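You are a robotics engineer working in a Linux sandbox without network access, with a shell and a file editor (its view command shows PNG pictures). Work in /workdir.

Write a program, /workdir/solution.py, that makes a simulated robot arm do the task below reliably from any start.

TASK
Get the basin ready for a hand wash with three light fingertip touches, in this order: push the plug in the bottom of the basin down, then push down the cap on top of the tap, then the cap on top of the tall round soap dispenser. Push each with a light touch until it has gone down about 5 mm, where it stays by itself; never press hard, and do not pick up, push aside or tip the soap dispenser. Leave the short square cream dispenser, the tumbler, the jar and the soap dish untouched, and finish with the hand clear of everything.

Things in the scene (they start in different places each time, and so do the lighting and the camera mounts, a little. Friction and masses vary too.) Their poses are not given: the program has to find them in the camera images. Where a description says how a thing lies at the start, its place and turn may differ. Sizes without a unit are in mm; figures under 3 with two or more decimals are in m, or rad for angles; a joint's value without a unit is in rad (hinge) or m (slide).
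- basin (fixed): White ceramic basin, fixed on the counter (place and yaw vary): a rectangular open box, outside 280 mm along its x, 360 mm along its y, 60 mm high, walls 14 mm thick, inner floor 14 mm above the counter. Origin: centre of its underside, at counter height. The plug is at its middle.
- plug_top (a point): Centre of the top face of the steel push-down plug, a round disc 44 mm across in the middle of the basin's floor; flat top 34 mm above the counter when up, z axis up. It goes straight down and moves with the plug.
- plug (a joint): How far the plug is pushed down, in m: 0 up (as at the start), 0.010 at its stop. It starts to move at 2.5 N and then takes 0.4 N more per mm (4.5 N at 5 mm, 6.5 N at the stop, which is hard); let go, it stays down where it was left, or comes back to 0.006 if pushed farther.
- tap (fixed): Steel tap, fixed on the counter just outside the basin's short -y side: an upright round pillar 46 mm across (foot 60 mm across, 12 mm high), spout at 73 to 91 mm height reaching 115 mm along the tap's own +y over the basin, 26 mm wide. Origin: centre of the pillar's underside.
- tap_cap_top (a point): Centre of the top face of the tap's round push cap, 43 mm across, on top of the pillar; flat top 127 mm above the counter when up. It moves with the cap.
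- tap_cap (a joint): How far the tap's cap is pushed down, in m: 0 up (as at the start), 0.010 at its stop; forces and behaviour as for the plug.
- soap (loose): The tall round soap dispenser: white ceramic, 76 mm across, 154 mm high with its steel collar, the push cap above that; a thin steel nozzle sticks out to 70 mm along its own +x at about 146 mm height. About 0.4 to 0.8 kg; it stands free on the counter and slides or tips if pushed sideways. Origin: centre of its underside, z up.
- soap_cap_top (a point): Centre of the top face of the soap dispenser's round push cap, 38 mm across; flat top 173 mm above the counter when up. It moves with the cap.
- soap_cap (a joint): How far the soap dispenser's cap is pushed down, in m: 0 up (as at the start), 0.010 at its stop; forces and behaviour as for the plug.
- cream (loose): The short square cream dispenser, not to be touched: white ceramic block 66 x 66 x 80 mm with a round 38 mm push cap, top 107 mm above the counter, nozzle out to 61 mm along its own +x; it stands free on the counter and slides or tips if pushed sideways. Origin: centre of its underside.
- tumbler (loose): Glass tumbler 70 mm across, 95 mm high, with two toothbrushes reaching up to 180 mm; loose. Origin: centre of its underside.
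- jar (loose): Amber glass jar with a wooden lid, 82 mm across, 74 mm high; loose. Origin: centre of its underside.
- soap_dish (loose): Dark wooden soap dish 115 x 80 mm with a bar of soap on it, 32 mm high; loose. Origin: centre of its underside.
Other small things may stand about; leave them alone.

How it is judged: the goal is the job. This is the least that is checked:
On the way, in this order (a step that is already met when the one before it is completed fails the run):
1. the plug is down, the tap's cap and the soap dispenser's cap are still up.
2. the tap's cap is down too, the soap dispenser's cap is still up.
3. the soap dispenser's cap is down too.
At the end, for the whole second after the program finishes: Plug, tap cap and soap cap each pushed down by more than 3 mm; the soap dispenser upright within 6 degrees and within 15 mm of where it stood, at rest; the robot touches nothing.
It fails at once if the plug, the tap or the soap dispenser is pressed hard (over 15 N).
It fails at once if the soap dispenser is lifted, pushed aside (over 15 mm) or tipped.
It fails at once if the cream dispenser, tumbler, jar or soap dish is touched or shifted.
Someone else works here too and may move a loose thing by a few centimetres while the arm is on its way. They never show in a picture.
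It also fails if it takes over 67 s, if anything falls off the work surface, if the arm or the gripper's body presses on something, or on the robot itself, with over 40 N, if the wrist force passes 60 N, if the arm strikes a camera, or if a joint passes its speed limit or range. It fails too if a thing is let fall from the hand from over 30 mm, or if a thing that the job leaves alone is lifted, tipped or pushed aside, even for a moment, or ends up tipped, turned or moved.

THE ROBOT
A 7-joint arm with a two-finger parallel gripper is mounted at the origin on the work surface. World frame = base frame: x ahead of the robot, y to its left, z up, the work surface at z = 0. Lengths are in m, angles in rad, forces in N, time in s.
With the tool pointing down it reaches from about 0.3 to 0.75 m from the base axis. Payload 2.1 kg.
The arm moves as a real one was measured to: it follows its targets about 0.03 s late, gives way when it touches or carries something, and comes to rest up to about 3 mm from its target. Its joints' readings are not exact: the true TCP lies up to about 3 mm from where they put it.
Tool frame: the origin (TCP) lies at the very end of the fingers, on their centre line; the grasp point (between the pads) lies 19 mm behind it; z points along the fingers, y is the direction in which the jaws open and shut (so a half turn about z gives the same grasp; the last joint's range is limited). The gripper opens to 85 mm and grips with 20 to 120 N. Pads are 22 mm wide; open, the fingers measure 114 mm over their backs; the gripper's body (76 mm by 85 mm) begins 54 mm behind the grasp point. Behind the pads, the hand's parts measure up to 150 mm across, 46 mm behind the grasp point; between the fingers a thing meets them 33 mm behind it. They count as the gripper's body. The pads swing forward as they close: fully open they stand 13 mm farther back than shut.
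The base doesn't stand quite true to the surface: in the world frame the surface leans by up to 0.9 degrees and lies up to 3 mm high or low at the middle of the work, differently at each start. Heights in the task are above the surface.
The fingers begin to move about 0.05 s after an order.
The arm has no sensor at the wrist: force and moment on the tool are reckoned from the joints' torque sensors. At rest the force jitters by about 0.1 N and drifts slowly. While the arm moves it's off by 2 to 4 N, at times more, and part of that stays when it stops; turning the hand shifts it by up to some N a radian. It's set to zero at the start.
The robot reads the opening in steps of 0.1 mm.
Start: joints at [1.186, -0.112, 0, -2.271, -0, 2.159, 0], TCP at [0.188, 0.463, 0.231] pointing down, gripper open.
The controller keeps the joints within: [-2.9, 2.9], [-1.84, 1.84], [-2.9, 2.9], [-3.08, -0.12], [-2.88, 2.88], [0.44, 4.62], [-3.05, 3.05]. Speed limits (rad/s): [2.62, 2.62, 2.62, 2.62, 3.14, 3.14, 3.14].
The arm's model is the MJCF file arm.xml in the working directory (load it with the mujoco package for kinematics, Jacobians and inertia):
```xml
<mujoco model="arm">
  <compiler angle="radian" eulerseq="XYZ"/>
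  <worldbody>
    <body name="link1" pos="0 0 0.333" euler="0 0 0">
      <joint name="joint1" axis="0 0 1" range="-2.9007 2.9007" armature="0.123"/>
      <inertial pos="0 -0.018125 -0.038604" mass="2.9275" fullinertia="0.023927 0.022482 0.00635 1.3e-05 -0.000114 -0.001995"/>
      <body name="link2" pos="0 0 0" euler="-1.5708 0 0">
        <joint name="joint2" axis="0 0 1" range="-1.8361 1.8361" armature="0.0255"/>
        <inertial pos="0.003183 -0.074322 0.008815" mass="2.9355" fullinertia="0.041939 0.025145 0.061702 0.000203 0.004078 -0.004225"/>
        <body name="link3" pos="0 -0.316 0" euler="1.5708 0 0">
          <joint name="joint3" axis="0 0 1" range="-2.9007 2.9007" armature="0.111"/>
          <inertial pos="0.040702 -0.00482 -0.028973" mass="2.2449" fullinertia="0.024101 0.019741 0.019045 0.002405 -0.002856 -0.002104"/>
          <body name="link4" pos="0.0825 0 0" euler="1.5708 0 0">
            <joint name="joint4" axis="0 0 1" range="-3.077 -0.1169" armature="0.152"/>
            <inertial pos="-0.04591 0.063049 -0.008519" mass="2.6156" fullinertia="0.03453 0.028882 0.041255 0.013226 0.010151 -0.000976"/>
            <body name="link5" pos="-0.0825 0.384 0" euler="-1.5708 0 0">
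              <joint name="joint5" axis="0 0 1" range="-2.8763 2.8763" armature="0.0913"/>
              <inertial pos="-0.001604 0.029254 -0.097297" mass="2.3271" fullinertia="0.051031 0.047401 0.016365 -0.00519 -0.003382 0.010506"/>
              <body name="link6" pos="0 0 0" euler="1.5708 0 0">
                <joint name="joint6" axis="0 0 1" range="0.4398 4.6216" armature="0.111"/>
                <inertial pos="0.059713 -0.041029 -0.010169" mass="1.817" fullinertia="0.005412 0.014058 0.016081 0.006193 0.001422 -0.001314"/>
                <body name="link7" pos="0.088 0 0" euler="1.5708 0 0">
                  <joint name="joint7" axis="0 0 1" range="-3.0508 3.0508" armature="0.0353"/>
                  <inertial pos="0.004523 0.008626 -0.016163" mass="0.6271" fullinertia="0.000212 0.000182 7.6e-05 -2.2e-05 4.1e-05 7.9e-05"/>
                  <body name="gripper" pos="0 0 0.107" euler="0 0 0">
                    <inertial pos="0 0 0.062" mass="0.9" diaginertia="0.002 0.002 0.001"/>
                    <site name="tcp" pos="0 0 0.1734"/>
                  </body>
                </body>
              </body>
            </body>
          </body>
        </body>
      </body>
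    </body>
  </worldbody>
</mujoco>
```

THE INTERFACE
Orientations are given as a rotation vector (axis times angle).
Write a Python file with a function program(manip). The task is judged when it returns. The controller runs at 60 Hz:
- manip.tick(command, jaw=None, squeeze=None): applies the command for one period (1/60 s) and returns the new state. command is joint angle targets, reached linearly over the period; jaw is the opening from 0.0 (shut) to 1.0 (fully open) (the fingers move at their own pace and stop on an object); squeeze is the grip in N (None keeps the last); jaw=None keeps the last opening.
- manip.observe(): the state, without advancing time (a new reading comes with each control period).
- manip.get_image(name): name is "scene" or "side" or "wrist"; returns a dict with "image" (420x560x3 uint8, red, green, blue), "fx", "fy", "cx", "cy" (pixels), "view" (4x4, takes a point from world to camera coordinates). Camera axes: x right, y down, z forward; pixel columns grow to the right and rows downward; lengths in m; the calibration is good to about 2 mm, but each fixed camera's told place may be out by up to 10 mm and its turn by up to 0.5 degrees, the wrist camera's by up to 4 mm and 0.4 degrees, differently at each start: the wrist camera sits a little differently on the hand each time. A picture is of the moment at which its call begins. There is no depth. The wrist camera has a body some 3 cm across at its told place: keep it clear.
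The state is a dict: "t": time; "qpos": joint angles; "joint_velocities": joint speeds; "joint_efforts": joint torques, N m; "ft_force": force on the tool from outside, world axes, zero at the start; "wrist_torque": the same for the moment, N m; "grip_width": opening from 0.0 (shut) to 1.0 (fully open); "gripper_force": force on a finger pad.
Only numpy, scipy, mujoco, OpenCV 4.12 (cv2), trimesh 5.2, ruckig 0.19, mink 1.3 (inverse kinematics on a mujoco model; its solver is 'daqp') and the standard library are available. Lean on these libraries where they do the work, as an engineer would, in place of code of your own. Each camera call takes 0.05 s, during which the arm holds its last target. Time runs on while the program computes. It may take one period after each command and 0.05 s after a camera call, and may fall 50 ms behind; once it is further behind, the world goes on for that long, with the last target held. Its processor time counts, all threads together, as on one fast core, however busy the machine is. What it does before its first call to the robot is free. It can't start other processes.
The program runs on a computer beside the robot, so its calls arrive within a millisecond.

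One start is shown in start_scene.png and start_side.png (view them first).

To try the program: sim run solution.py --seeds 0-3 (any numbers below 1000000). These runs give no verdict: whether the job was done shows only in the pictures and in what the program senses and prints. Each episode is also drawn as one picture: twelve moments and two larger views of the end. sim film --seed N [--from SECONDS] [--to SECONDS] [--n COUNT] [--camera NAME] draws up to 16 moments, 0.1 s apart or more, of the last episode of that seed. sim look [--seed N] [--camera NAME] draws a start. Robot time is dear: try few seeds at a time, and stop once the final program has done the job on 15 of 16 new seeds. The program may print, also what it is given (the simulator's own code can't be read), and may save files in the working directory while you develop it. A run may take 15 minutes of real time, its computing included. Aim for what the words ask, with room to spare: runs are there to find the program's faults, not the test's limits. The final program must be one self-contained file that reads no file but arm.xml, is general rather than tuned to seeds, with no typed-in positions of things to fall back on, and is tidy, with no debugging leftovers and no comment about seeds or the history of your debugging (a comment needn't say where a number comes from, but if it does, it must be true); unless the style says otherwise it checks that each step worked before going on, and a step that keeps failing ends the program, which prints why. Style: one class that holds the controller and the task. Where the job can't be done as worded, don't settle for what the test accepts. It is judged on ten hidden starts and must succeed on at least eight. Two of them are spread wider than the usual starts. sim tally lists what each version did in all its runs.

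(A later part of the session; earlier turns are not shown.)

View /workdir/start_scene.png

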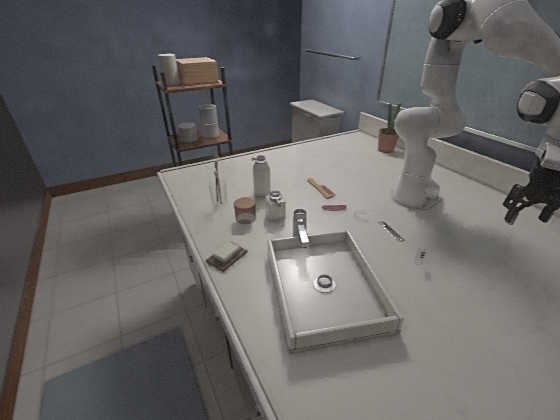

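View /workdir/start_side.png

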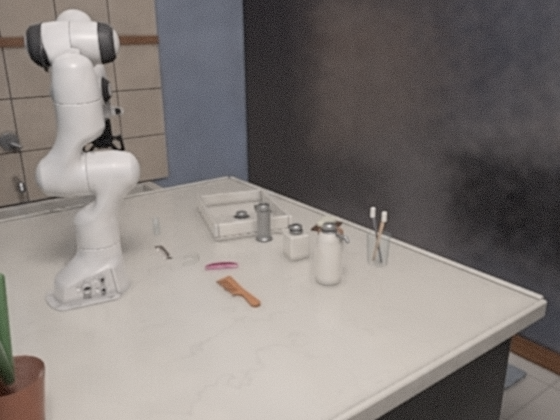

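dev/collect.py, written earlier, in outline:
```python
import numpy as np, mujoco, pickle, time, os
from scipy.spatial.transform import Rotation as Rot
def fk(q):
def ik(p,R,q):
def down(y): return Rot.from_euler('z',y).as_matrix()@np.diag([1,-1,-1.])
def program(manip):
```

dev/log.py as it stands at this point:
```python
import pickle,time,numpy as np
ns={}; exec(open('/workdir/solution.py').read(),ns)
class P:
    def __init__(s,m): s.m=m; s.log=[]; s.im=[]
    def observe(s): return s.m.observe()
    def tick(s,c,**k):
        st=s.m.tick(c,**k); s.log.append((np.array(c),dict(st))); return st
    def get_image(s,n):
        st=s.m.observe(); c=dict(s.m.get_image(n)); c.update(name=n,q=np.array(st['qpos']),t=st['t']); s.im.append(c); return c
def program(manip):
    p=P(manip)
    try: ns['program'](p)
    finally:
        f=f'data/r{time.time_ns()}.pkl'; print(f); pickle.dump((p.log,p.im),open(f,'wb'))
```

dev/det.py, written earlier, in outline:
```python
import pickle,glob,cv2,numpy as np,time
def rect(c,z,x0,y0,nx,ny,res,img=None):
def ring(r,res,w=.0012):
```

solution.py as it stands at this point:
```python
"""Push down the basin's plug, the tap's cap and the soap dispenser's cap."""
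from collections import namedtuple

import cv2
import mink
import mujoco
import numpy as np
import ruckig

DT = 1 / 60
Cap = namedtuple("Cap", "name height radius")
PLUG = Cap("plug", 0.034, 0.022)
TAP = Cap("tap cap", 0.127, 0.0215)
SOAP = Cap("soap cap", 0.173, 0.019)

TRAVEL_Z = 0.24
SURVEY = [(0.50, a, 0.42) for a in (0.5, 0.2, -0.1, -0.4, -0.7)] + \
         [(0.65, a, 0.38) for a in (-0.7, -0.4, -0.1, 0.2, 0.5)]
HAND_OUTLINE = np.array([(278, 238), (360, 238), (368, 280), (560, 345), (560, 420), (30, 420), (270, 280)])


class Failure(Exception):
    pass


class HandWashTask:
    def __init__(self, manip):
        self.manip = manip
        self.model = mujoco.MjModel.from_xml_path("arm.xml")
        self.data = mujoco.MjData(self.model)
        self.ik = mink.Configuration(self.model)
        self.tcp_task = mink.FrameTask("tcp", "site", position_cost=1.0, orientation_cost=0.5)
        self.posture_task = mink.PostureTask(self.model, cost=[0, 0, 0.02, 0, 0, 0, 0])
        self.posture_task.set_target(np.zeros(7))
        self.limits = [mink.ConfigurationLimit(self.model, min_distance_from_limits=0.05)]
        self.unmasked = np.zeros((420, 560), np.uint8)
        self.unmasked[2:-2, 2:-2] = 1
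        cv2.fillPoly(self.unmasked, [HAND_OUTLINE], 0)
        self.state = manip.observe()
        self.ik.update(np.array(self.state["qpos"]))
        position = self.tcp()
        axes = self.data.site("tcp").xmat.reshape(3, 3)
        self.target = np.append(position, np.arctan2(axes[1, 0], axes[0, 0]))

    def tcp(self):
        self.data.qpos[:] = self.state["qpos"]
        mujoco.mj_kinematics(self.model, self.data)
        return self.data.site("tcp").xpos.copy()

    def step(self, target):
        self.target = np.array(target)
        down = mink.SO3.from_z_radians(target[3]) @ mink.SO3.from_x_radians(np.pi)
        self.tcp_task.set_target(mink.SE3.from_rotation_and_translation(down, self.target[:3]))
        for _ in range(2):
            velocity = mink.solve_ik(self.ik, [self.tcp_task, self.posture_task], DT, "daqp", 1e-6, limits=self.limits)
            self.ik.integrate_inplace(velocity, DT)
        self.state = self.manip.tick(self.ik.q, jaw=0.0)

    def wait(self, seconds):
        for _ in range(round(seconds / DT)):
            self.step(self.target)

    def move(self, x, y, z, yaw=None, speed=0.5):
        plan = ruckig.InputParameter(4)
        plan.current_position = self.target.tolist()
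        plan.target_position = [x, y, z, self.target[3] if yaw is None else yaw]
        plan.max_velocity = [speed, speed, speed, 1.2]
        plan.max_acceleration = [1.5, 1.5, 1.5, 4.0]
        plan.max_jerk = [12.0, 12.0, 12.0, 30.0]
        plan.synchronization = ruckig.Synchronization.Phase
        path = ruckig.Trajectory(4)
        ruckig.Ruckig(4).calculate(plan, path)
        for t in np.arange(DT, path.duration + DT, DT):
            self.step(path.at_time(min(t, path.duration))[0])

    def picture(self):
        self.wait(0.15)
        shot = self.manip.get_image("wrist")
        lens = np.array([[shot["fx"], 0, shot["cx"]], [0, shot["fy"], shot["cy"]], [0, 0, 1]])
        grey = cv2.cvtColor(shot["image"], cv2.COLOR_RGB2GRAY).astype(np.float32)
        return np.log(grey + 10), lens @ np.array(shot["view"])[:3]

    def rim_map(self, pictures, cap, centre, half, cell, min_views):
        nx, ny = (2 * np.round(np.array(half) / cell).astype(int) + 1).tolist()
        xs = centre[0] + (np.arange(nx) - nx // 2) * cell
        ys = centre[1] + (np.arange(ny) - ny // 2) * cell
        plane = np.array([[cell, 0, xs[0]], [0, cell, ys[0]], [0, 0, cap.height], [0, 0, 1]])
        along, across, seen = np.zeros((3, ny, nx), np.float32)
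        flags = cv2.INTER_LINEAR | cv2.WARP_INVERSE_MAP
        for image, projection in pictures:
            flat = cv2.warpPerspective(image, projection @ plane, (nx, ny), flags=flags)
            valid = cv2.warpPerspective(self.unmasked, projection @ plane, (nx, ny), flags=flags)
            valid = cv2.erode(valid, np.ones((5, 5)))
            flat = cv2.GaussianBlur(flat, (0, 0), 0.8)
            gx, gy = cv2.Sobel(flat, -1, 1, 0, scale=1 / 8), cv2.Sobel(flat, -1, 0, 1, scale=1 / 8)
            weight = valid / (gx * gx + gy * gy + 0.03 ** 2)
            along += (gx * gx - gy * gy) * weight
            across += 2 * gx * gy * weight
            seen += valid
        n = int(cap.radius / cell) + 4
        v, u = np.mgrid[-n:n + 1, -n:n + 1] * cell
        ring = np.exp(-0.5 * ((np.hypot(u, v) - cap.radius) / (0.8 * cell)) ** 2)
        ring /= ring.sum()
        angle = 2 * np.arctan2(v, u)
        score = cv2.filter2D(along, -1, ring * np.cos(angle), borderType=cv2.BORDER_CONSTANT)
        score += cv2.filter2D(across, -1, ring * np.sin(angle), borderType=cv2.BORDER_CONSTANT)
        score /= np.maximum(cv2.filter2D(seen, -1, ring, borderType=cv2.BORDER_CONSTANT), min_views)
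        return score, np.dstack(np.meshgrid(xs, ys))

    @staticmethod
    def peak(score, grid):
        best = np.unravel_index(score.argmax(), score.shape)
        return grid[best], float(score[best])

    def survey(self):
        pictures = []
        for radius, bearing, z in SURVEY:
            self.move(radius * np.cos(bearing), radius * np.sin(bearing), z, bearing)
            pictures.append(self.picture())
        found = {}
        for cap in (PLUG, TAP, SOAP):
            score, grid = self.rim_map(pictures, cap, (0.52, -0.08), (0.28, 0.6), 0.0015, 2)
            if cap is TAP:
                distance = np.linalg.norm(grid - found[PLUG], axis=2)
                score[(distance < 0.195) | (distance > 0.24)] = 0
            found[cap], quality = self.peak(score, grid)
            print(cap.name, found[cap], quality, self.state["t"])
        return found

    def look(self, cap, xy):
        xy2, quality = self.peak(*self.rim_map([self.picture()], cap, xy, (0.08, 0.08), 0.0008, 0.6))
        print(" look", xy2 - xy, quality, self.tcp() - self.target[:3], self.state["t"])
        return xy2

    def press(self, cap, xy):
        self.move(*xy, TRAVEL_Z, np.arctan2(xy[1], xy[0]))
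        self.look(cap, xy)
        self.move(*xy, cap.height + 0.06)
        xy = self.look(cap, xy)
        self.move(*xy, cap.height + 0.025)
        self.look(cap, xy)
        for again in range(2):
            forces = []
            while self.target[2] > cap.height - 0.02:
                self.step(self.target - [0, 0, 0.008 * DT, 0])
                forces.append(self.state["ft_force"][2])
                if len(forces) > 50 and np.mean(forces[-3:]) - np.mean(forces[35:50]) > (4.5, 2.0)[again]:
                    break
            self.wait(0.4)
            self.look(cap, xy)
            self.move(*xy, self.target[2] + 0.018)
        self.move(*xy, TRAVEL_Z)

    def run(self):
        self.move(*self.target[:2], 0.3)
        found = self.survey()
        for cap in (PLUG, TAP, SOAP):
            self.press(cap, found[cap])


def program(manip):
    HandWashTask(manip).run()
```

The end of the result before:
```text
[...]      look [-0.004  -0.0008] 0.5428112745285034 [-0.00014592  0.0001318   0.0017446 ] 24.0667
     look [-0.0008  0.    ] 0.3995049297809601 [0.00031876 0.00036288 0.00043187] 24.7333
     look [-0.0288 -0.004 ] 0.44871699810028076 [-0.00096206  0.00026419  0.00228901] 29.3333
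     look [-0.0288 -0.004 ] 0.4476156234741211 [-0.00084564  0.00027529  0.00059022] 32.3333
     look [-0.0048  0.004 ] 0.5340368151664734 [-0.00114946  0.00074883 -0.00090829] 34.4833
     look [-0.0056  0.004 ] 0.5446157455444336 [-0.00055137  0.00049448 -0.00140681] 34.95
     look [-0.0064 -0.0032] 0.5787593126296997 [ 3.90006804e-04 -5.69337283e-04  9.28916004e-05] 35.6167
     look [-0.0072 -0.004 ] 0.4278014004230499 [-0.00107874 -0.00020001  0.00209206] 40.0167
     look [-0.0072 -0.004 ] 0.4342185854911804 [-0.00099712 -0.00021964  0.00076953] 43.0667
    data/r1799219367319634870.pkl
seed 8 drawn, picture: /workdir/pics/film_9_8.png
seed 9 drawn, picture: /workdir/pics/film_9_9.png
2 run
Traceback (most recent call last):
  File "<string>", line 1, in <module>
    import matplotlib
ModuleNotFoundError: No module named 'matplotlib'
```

```bash
cd /workdir; cat > dev/plot.py <<'E'
import pickle,sys,cv2,numpy as np
sys.path.insert(0,'dev'); from collect import fk
def plot(f):
    log,im=pickle.load(open(f,'rb'))
    t=np.array([s['t'] for c,s in log]); F=np.array([s['ft_force'] for c,s in log])
    pc=np.array([fk(c)[0] for c,s in log]); pm=np.array([fk(s['qpos'])[0] for c,s in log]); row=[]
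    for h in (.034,.127,.173):
        near=(pc[:,2]<h+.03)&(pc[:,2]>h-.03); idx=np.flatnonzero(near); segs=np.split(idx,np.flatnonzero(np.diff(idx)>1)+1); i=max(segs,key=len)
        I=np.full((500,1500,3),255,np.uint8); X=(t[i]-t[i[0]])*150
        for k in range(-10,11): cv2.line(I,(0,250-k*25),(1500,250-k*25),(225,)*3 if k else (0,0,0))
        for k in range(10): cv2.line(I,(k*150,0),(k*150,500),(225,)*3)
        for y,col in [((F[i,2]-F[i[len(i)//5],2])*25,(0,0,255)),((F[i,0]-F[i[len(i)//5],0])*25,(0,200,255)),((pc[i,2]-h)*12500,(255,0,0)),((pm[i,2]-h)*12500,(0,160,0))]:
            cv2.polylines(I,[np.int32(np.c_[X,250-y])],False,col,1,cv2.LINE_AA)
        row.append(I)
    return np.vstack(row)
if __name__=='__main__': cv2.imwrite('p.png',plot(sys.argv[1]))
E
python dev/plot.py data/r1799219366057909373.pkl; python - <<'E'
import pickle,glob,cv2,numpy as np
rows=[]
for f in sorted(glob.glob('/workdir/data/r*.pkl')):
    l,o=pickle.load(open(f,'rb'))
    for k in range(3): rows.append(np.hstack([o[10+5*k+i]['image'][110:350,190:430,::-1] for i in range(4)]))
cv2.imwrite('/workdir/m.png',cv2.resize(np.vstack(rows),None,fx=1.4,fy=1.4))
E
```

View /workdir/m.png

View /workdir/p.png

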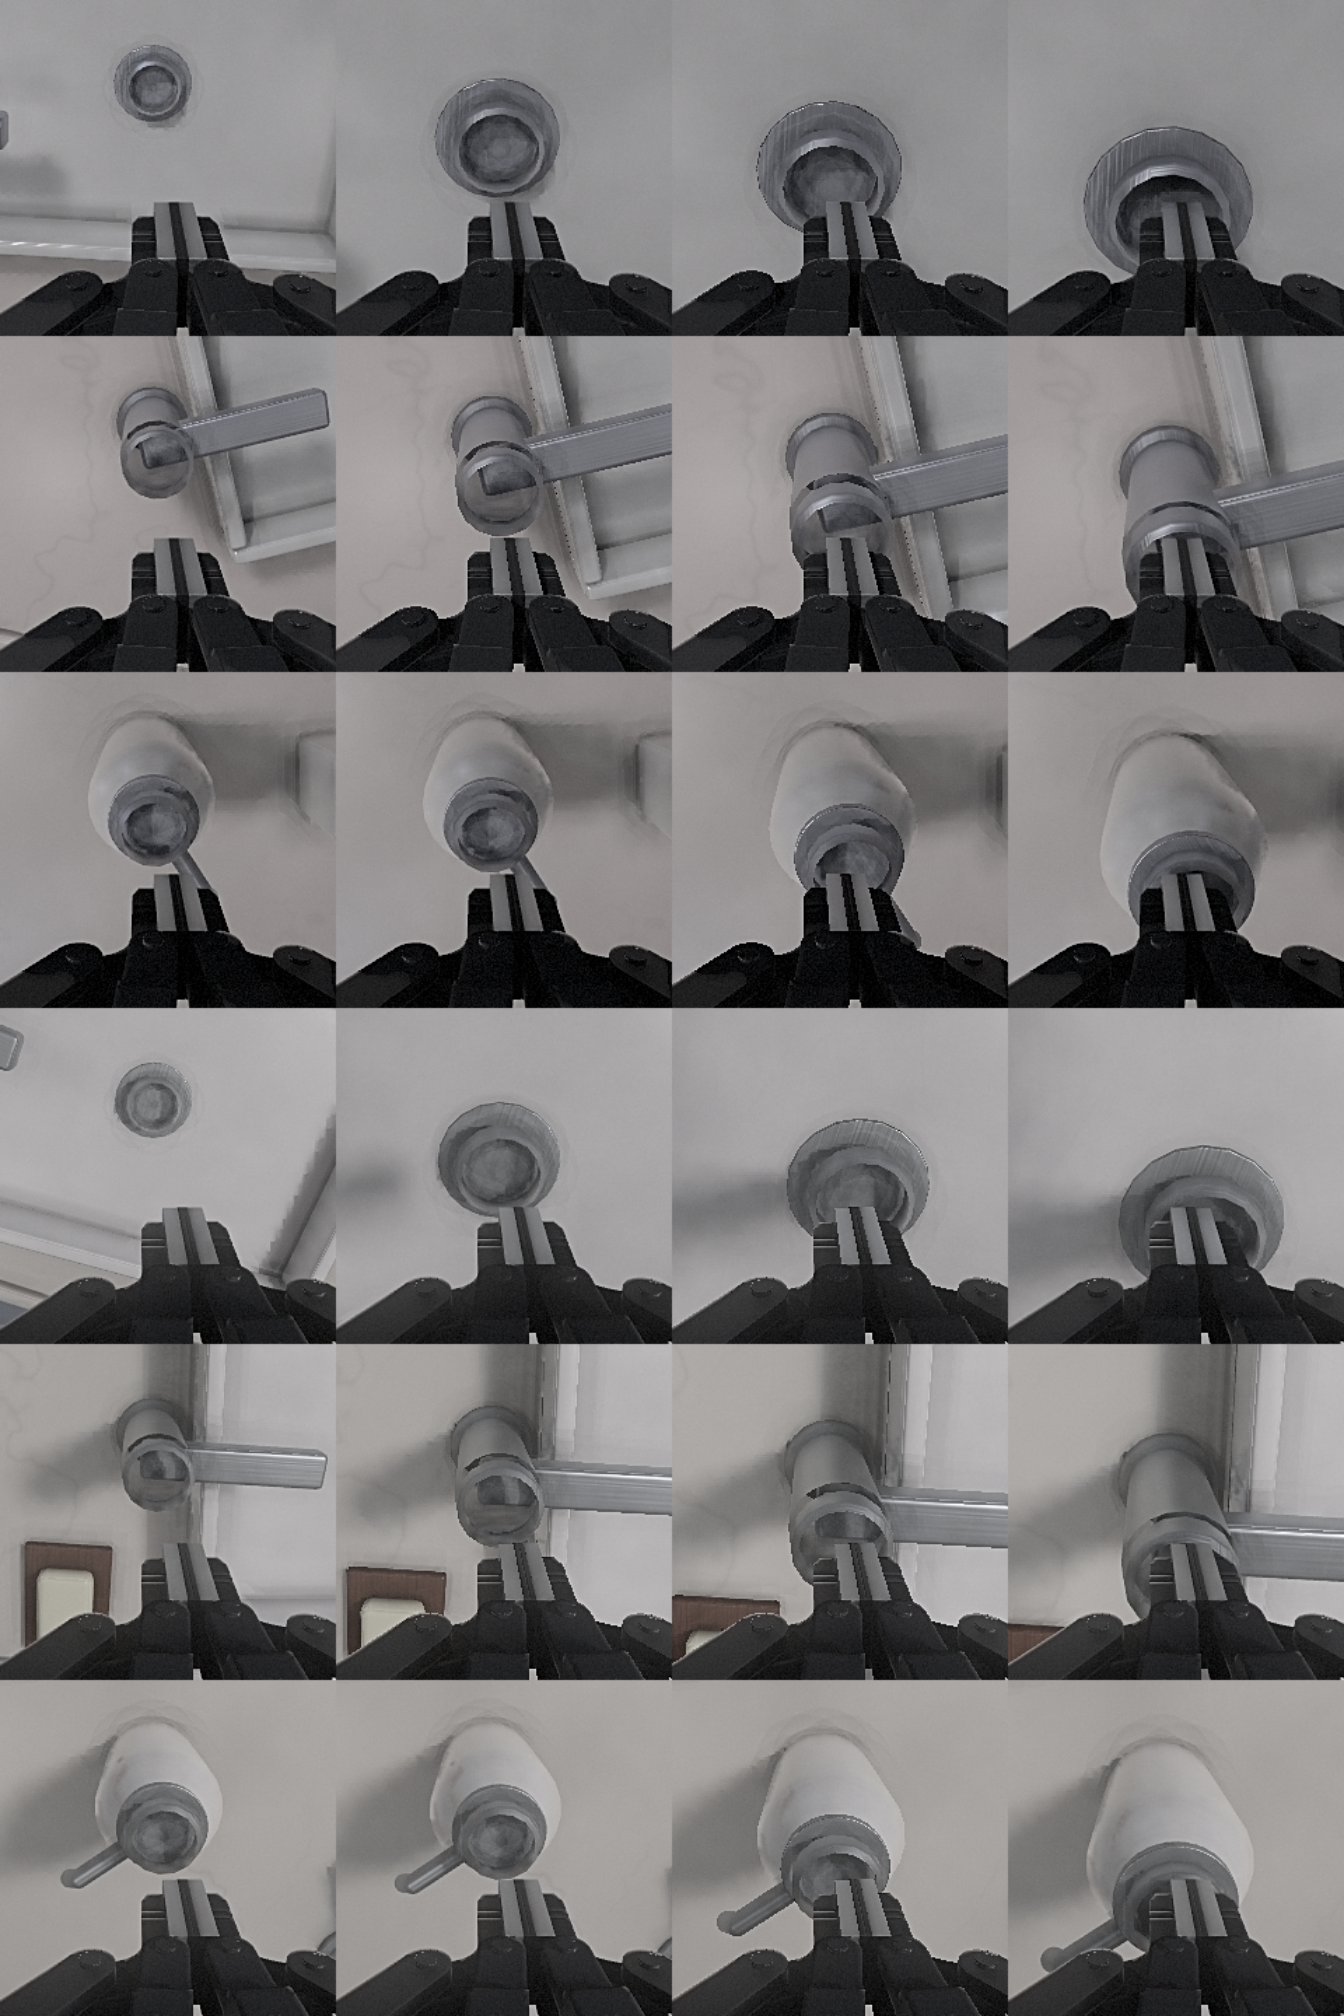

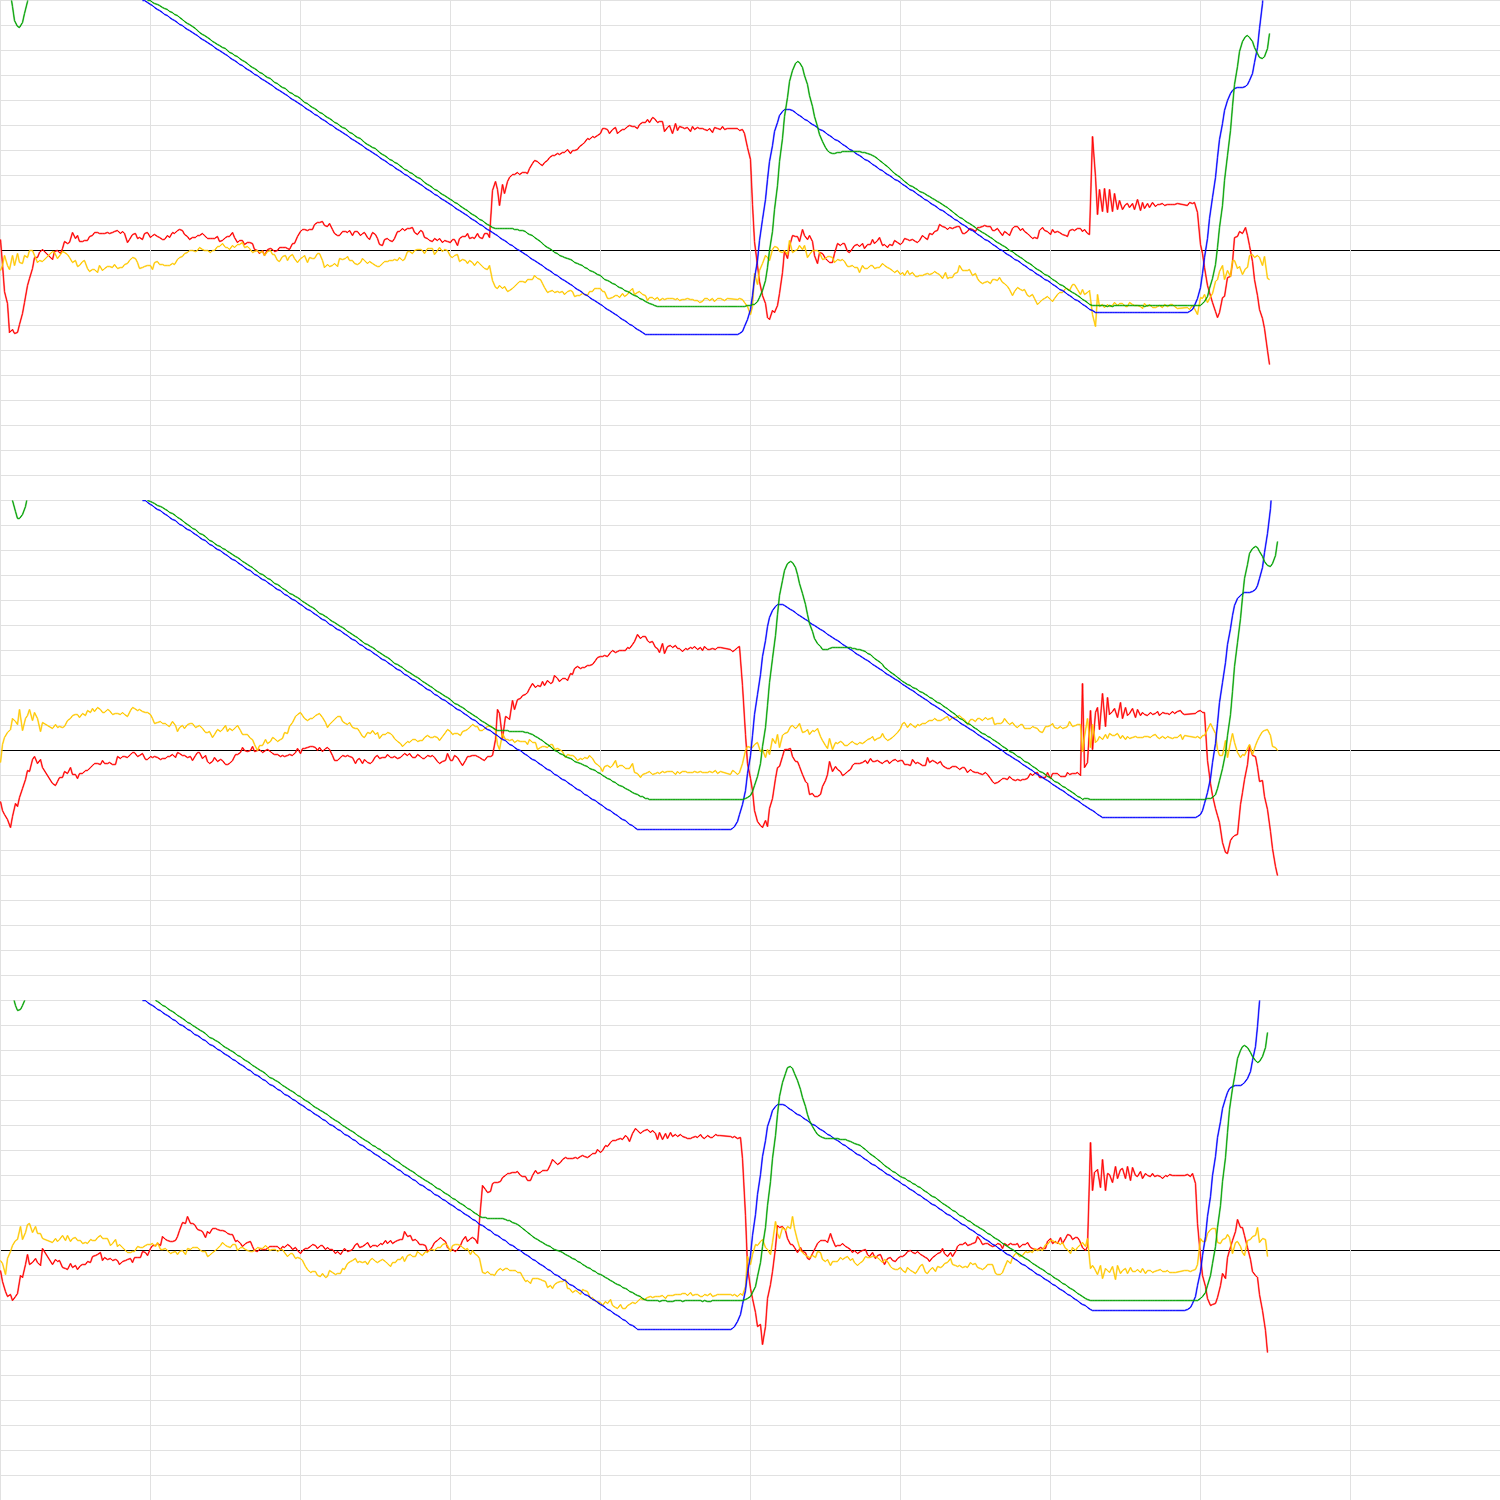

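```bash
cd /workdir; python - <<'E'
import pickle,glob,numpy as np,sys,cv2
sys.path.insert(0,'dev'); from collect import fk
np.set_printoptions(precision=4,suppress=True)
for f in sorted(glob.glob('data/r*.pkl')):
    l,o=pickle.load(open(f,'rb'))
    for c in o[::6]:
        p,R=fk(c['q']); T=np.linalg.inv(c['view']); print(R.T@(T[:3,3]-p),R.T@T[:3,2])
s=open('solution.py').read()
a=s.index('    def press('); b=s.index('    def run(')
s=s[:a]+'''    def press(self, cap, xy):
        b=np.arctan2(xy[1], xy[0]); res=[]
        for turn in ((-1,1) if cap is not TAP else (1,-1)):
            yaw=b+turn*np.pi/2; c,sn=np.cos(yaw),np.sin(yaw)
            off=np.array([[c,sn],[sn,-c]])@[-.078,.013]
            self.move(*(xy-off), TRAVEL_Z, yaw)
            res.append(self.look(cap, xy))
        xy=np.mean(res,0); print('aim',xy)
        self.move(*xy, TRAVEL_Z)
        self.move(*xy, cap.height + 0.06,speed=.25)
        self.look(cap, xy)
        self.move(*xy, cap.height + 0.022,speed=.1)
        self.look(cap, xy)
        forces = []
        while self.target[2] > cap.height - 0.02:
            self.step(self.target - [0, 0, 0.008 * DT, 0])
            forces.append(self.state["ft_force"][2])
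            if len(forces) > 50 and np.mean(forces[-3:]) - np.mean(forces[35:50]) > 4.2:
                break
        self.look(cap, xy)
        self.move(*xy, TRAVEL_Z)

'''+s[b:]
s=s.replace('speed, 1.2]','speed, 1.8]')
open('solution.py','w').write(s)
E
sim run dev/log.py --seeds 10-13
```

View /workdir/pics/film_9_8.png

```text
[-0.0778  0.013  -0.1423] [0.3021 0.0002 0.9533]
[-0.0778  0.013  -0.1423] [0.3021 0.0002 0.9533]
[-0.0778  0.013  -0.1423] [0.3021 0.0002 0.9533]
[-0.0778  0.013  -0.1423] [0.3021 0.0002 0.9533]
[-0.0778  0.013  -0.1423] [0.3021 0.0002 0.9533]
[-0.0778  0.013  -0.1423] [0.3021 0.0002 0.9533]
[-0.0778  0.013  -0.1423] [0.302  0.0002 0.9533]
[-0.0778  0.013  -0.1423] [0.3021 0.0002 0.9533]
[-0.0778  0.013  -0.1423] [0.3021 0.0002 0.9533]
[-0.0778  0.013  -0.1423] [0.3021 0.0002 0.9533]
seed 10: ran (42.66 s, 0.28 s of it while the program computed)
  peaks (forces smoothed over 0.04 s; joint_speed as a share of its limit): {'wrist_N': 8.08, 'joint_speed': 0.63}
  printed:
    plug [0.5665 0.2215] 0.5802773833274841 10.6333
    tap cap [0.601  0.0145] 0.49309515953063965 10.6333
    soap cap [ 0.4    -0.2615] 0.5612703561782837 10.6333
     look [-0.0008 -0.0016] 0.5354875922203064 [-2.89372189e-04 -1.47882622e-05 -5.52974424e-04] 12.6417
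     look [-0.0008  0.0072] 0.5580154061317444 [ 0.00010608 -0.00048825 -0.0006286 ] 15.175
    aim [0.5657 0.2243]
     look [0.0032 0.0008] 0.5458487868309021 [ 0.00057231 -0.00036862  0.00118534] 16.825
     look [ 0.008  -0.0024] 0.5786097049713135 [ 0.00046265 -0.00033032 -0.00050745] 17.5917
     look [ 0.0064 -0.0056] 0.490396112203598 [-0.00102837 -0.00090452  0.00147103] 20.375
     look [0.    0.004] 0.6333692073822021 [-0.0011072   0.00053319 -0.00083024] 22.2083
     look [-0.0056  0.    ] 0.6189525127410889 [-0.00016324  0.00020063 -0.00062523] 24.7417
    aim [0.5982 0.0165]
     look [-0.0032  0.0008] 0.7445641160011292 [0.00036248 0.00021091 0.00169764] 26.0917
     look [-0.0032  0.0016] 0.5221307873725891 [ 0.00059528  0.0002415  -0.00050762] 26.8583
     look [-0.0032  0.0072] 0.4189474582672119 [-0.00041757  0.00020166  0.0020904 ] 30.1083
     look [-0.008   0.0072] 0.6578841805458069 [ 0.00060833  0.00080303 -0.00070037] 32.175
     look [-0.0008  0.0072] 0.655210018157959 [-0.00033463 -0.00047126 -0.00057574] 34.7083
    aim [ 0.3956 -0.2543]
     look [ 0.0048 -0.0112] 0.5783294439315796 [-6.29385050e-04  2.00815926e-05 -1.53853180e-03] 35.7417
     look [ 0.004  -0.0112] 0.6540532112121582 [-0.00013402 -0.00020597 -0.00081238] 36.5083
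     look [ 0.0032 -0.012 ] 0.6302473545074463 [-0.00068413  0.00019033  0.00348691] 40.7083
    data/r1799219567710814607.pkl
seed 11: ran (44.02 s, 0.27 s of it while the program computed)
  peaks (forces smoothed over 0.04 s; joint_speed as a share of its limit): {'wrist_N': 5.16, 'joint_speed': 0.63}
  printed:
    plug [0.502 0.145] 0.5356773138046265 10.6333
    tap cap [ 0.427 -0.053] 0.33843785524368286 10.6333
    soap cap [ 0.4135 -0.2255] 0.3958284556865692 10.6333
     look [-0.0064 -0.004 ] 0.4811265468597412 [ 0.00022313  0.00032663 -0.00046703] 12.6833
     look [-0.0128  0.0008] 0.5001943707466125 [ 8.55354247e-05 -6.59059107e-04 -5.42945577e-04] 15.2167
    aim [0.4924 0.1434]
     look [-0.0008 -0.0008] 0.6685497164726257 [ 0.0004428  -0.00016754  0.00100579] 16.9
     look [ 0.0088 -0.0112] 0.5363413095474243 [ 4.34497333e-04 -9.78804842e-05 -4.67618598e-04] 17.6667
     look [ 0.0104 -0.0112] 0.5303084850311279 [-0.00137275 -0.000585    0.00114573] 21.3167
     look [-0.004  -0.0024] 0.36544927954673767 [-1.47279550e-03 -8.80571841e-05 -6.29235103e-04] 23.2
     look [-0.0008 -0.008 ] 0.4179520010948181 [-0.00082829  0.00079323 -0.00025285] 25.7333
    aim [ 0.4246 -0.0582]
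     look [0.0008 0.0008] 0.6309261322021484 [ 5.04236776e-04 -6.87706898e-05  1.01851654e-03] 27.0667
     look [0.0008 0.0016] 0.3848854601383209 [ 0.00048066 -0.00010298 -0.00053618] 27.8333
     look [-0.012   0.0728] 0.2918790876865387 [-3.26511043e-04 -4.60275502e-05  1.90375959e-03] 31.85
     look [-0.004 -0.008] 0.5590208768844604 [ 1.14562902e-03  4.13316433e-05 -5.81741084e-04] 33.7167
     look [0.0008 0.    ] 0.6108665466308594 [ 2.73979437e-05 -6.33027073e-04 -7.05987475e-04] 36.25
    aim [ 0.4119 -0.2295]
     look [ 0.     -0.0024] 0.6171508431434631 [-0.00068194  0.00011866 -0.00144863] 37.3167
     look [-0.004  -0.0096] 0.5566930174827576 [-7.49989134e-05 -1.40920076e-04 -8.02656644e-04] 38.0833
     look [-0.0024 -0.0112] 0.5847810506820679 [-0.00073768  0.0002858   0.00203462] 42.0667
    data/r1799219568952556802.pkl
seed 12: ran (43.78 s, 0.25 s of it while the program computed)
  peaks (forces smoothed over 0.04 s; joint_speed as a share of its limit): {'wrist_N': 5.48, 'joint_speed': 0.63}
  printed:
    plug [0.463  0.2425] 0.6032896041870117 10.6333
    tap cap [0.4915 0.025 ] 0.546160876750946 10.6333
    soap cap [ 0.43  -0.092] 0.5305958390235901 10.6333
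     look [0.004  0.0016] 0.5240148901939392 [-1.52085948e-05  1.03133423e-04 -6.32911594e-04] 12.55
     look [ 0.     -0.0008] 0.5161153078079224 [ 0.0001888  -0.00066548 -0.00054459] 15.0833
    aim [0.465  0.2429]
     look [-0.0008 -0.0008] 0.6413363814353943 [ 0.00057732 -0.00034334  0.00103563] 16.7333
     look [ 0.0048 -0.0016] 0.52500319480896 [ 0.00054308 -0.00027093 -0.00046323] 17.5
     look [ 0.004  -0.0048] 0.46532508730888367 [-0.00103291 -0.0010369   0.00184715] 21.35
     look [0.0016 0.    ] 0.7504197359085083 [-4.96307754e-04  4.49739698e-05 -5.05055301e-04] 23.2667
     look [0.0008 0.0024] 0.7352464199066162 [-0.00019428  0.00042566 -0.00058817] 25.8
    aim [0.4927 0.0262]
     look [-0.0016  0.008 ] 0.7204094529151917 [0.0004132  0.00010796 0.00127145] 27.1333
     look [-0.0016  0.0088] 0.6056749820709229 [ 5.21085269e-04  7.53194893e-05 -5.22845105e-04] 27.9
     look [-0.0016  0.0104] 0.44157204031944275 [-2.83922320e-04  5.50132866e-06  2.68389760e-03] 31.9833
     look [-0.0032  0.0032] 0.5474536418914795 [-0.00055454  0.00101091 -0.0001533 ] 33.7667
     look [0.0032 0.0008] 0.566968560218811 [ 0.00047652 -0.00067329 -0.00080447] 36.3
    aim [ 0.43 -0.09]
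     look [0.0008 0.    ] 0.6302691698074341 [-7.18966495e-04 -7.12149665e-05 -1.38803087e-03] 37.3667
     look [-0.0024 -0.0136] 0.6181471347808838 [-7.03313233e-05 -1.29462559e-04 -8.08564253e-04] 38.1333
     look [ 0.    -0.016] 0.5729241967201233 [-8.13650030e-04  7.39673465e-05  2.08178211e-03] 41.8333
    data/r1799219569765131577.pkl
seed 13: ran (43.74 s, 0.26 s of it while the program computed)
  peaks (forces smoothed over 0.04 s; joint_speed as a share of its limit): {'wrist_N': 5.59, 'joint_speed': 0.63}
  printed:
    plug [0.469 0.214] 0.7082966566085815 10.6333
    tap cap [ 0.4735 -0.002 ] 0.49728134274482727 10.6333
    soap cap [ 0.529 -0.434] 0.5030335783958435 10.6333
     look [0.004  0.0016] 0.6759188175201416 [-1.61880777e-05  1.92118595e-04 -6.16566052e-04] 12.5917
     look [-0.0008 -0.0072] 0.5800148248672485 [ 0.0001563  -0.00066649 -0.00053512] 15.125
    aim [0.4706 0.2112]
     look [ 0.     -0.0064] 0.6263161301612854 [ 0.00051776 -0.00026015  0.00102479] 16.7917
     look [ 0.     -0.0128] 0.4321337640285492 [ 0.00048649 -0.0001845  -0.00046522] 17.5583
     look [ 0.0048 -0.0128] 0.3694787621498108 [-0.00111716 -0.00084118  0.00201059] 21.0583
     look [-0.0016 -0.0032] 0.611880898475647 [-6.95456926e-04 -3.54041704e-05 -3.86450231e-04] 22.975
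     look [ 0.0032 -0.0016] 0.5524324178695679 [-0.00054921  0.00052752 -0.00040702] 25.5083
    aim [ 0.4743 -0.0044]
     look [0.0024 0.0032] 0.6865105628967285 [4.40225121e-04 4.80577179e-05 1.19110963e-03] 26.8417
     look [0.0008 0.008 ] 0.5590546727180481 [ 5.01701838e-04 -4.50722529e-06 -5.32343369e-04] 27.6083
     look [0.0248 0.0752] 0.3293236494064331 [-4.51871518e-04  4.11244375e-06  2.61880050e-03] 31.5583
     look [ 0.0024 -0.0016] 0.5929728150367737 [ 1.38868294e-03 -2.37273812e-04  6.88500076e-05] 33.9417
     look [-0.0024  0.    ] 0.6198180913925171 [-7.87373378e-05 -7.87349774e-05 -7.40609204e-04] 36.475
    aim [ 0.529  -0.4348]
     look [-0.0032 -0.0032] 0.5922093987464905 [-0.00064314 -0.00015503 -0.00159101] 37.525
     look [-0.008  -0.0128] 0.48196277022361755 [-5.04317633e-05 -1.09026394e-04 -7.83361821e-04] 38.2917
     look [-0.008  -0.0136] 0.5180051922798157 [-0.00072017  0.00045726  0.00203888] 41.8083
    data/r1799219566999215330.pkl
seed 10 drawn, picture: /workdir/pics/film_13_10.png
seed 11 drawn, picture: /workdir/pics/film_13_11.png
seed 12 drawn, picture: /workdir/pics/film_13_12.png
seed 13 drawn, picture: /workdir/pics/film_13_13.png
4 run
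```

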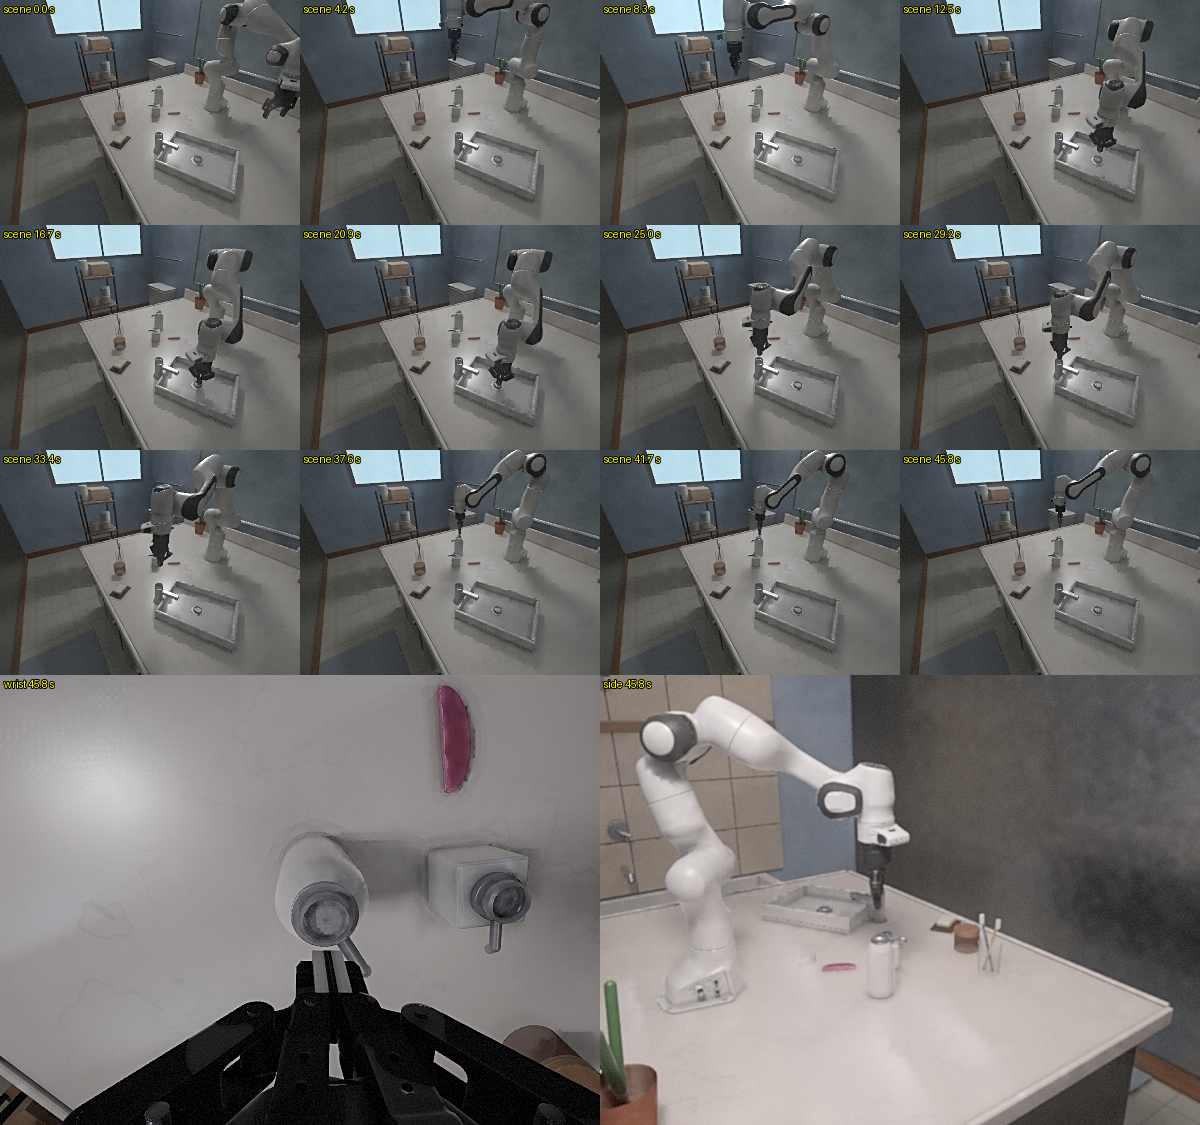

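```bash
cd /workdir; python dev/plot.py data/r1799219567710814607.pkl; cat > dev/nad.py <<'E'
import pickle,glob,cv2,numpy as np,sys
sys.path.insert(0,'dev'); from det import rect; from collect import fk
fs=['1799219567710814607','1799219568952556802','1799219569765131577','1799219566999215330']
if __name__=='__main__':
  rows=[]
  for f in fs:
    l,o=pickle.load(open(f'data/r{f}.pkl','rb'))
    for k,h in enumerate((.034,.127,.173)):
        x,y,_=fk(o[10+5*k+3]['q'])[0]; r=[]
        for i in range(5):
            im=rect(o[10+5*k+i],h,x-.05,y-.05,200,200,.0005)[...,::-1].copy(); cv2.circle(im,(100,100),2,(0,0,255),-1); r.append(im)
        rows.append(np.hstack(r))
  cv2.imwrite('m.png',np.hstack([np.vstack(rows[:6]),np.vstack(rows[6:])]))
E
python dev/nad.py
```

View /workdir/m.png

View /workdir/p.png

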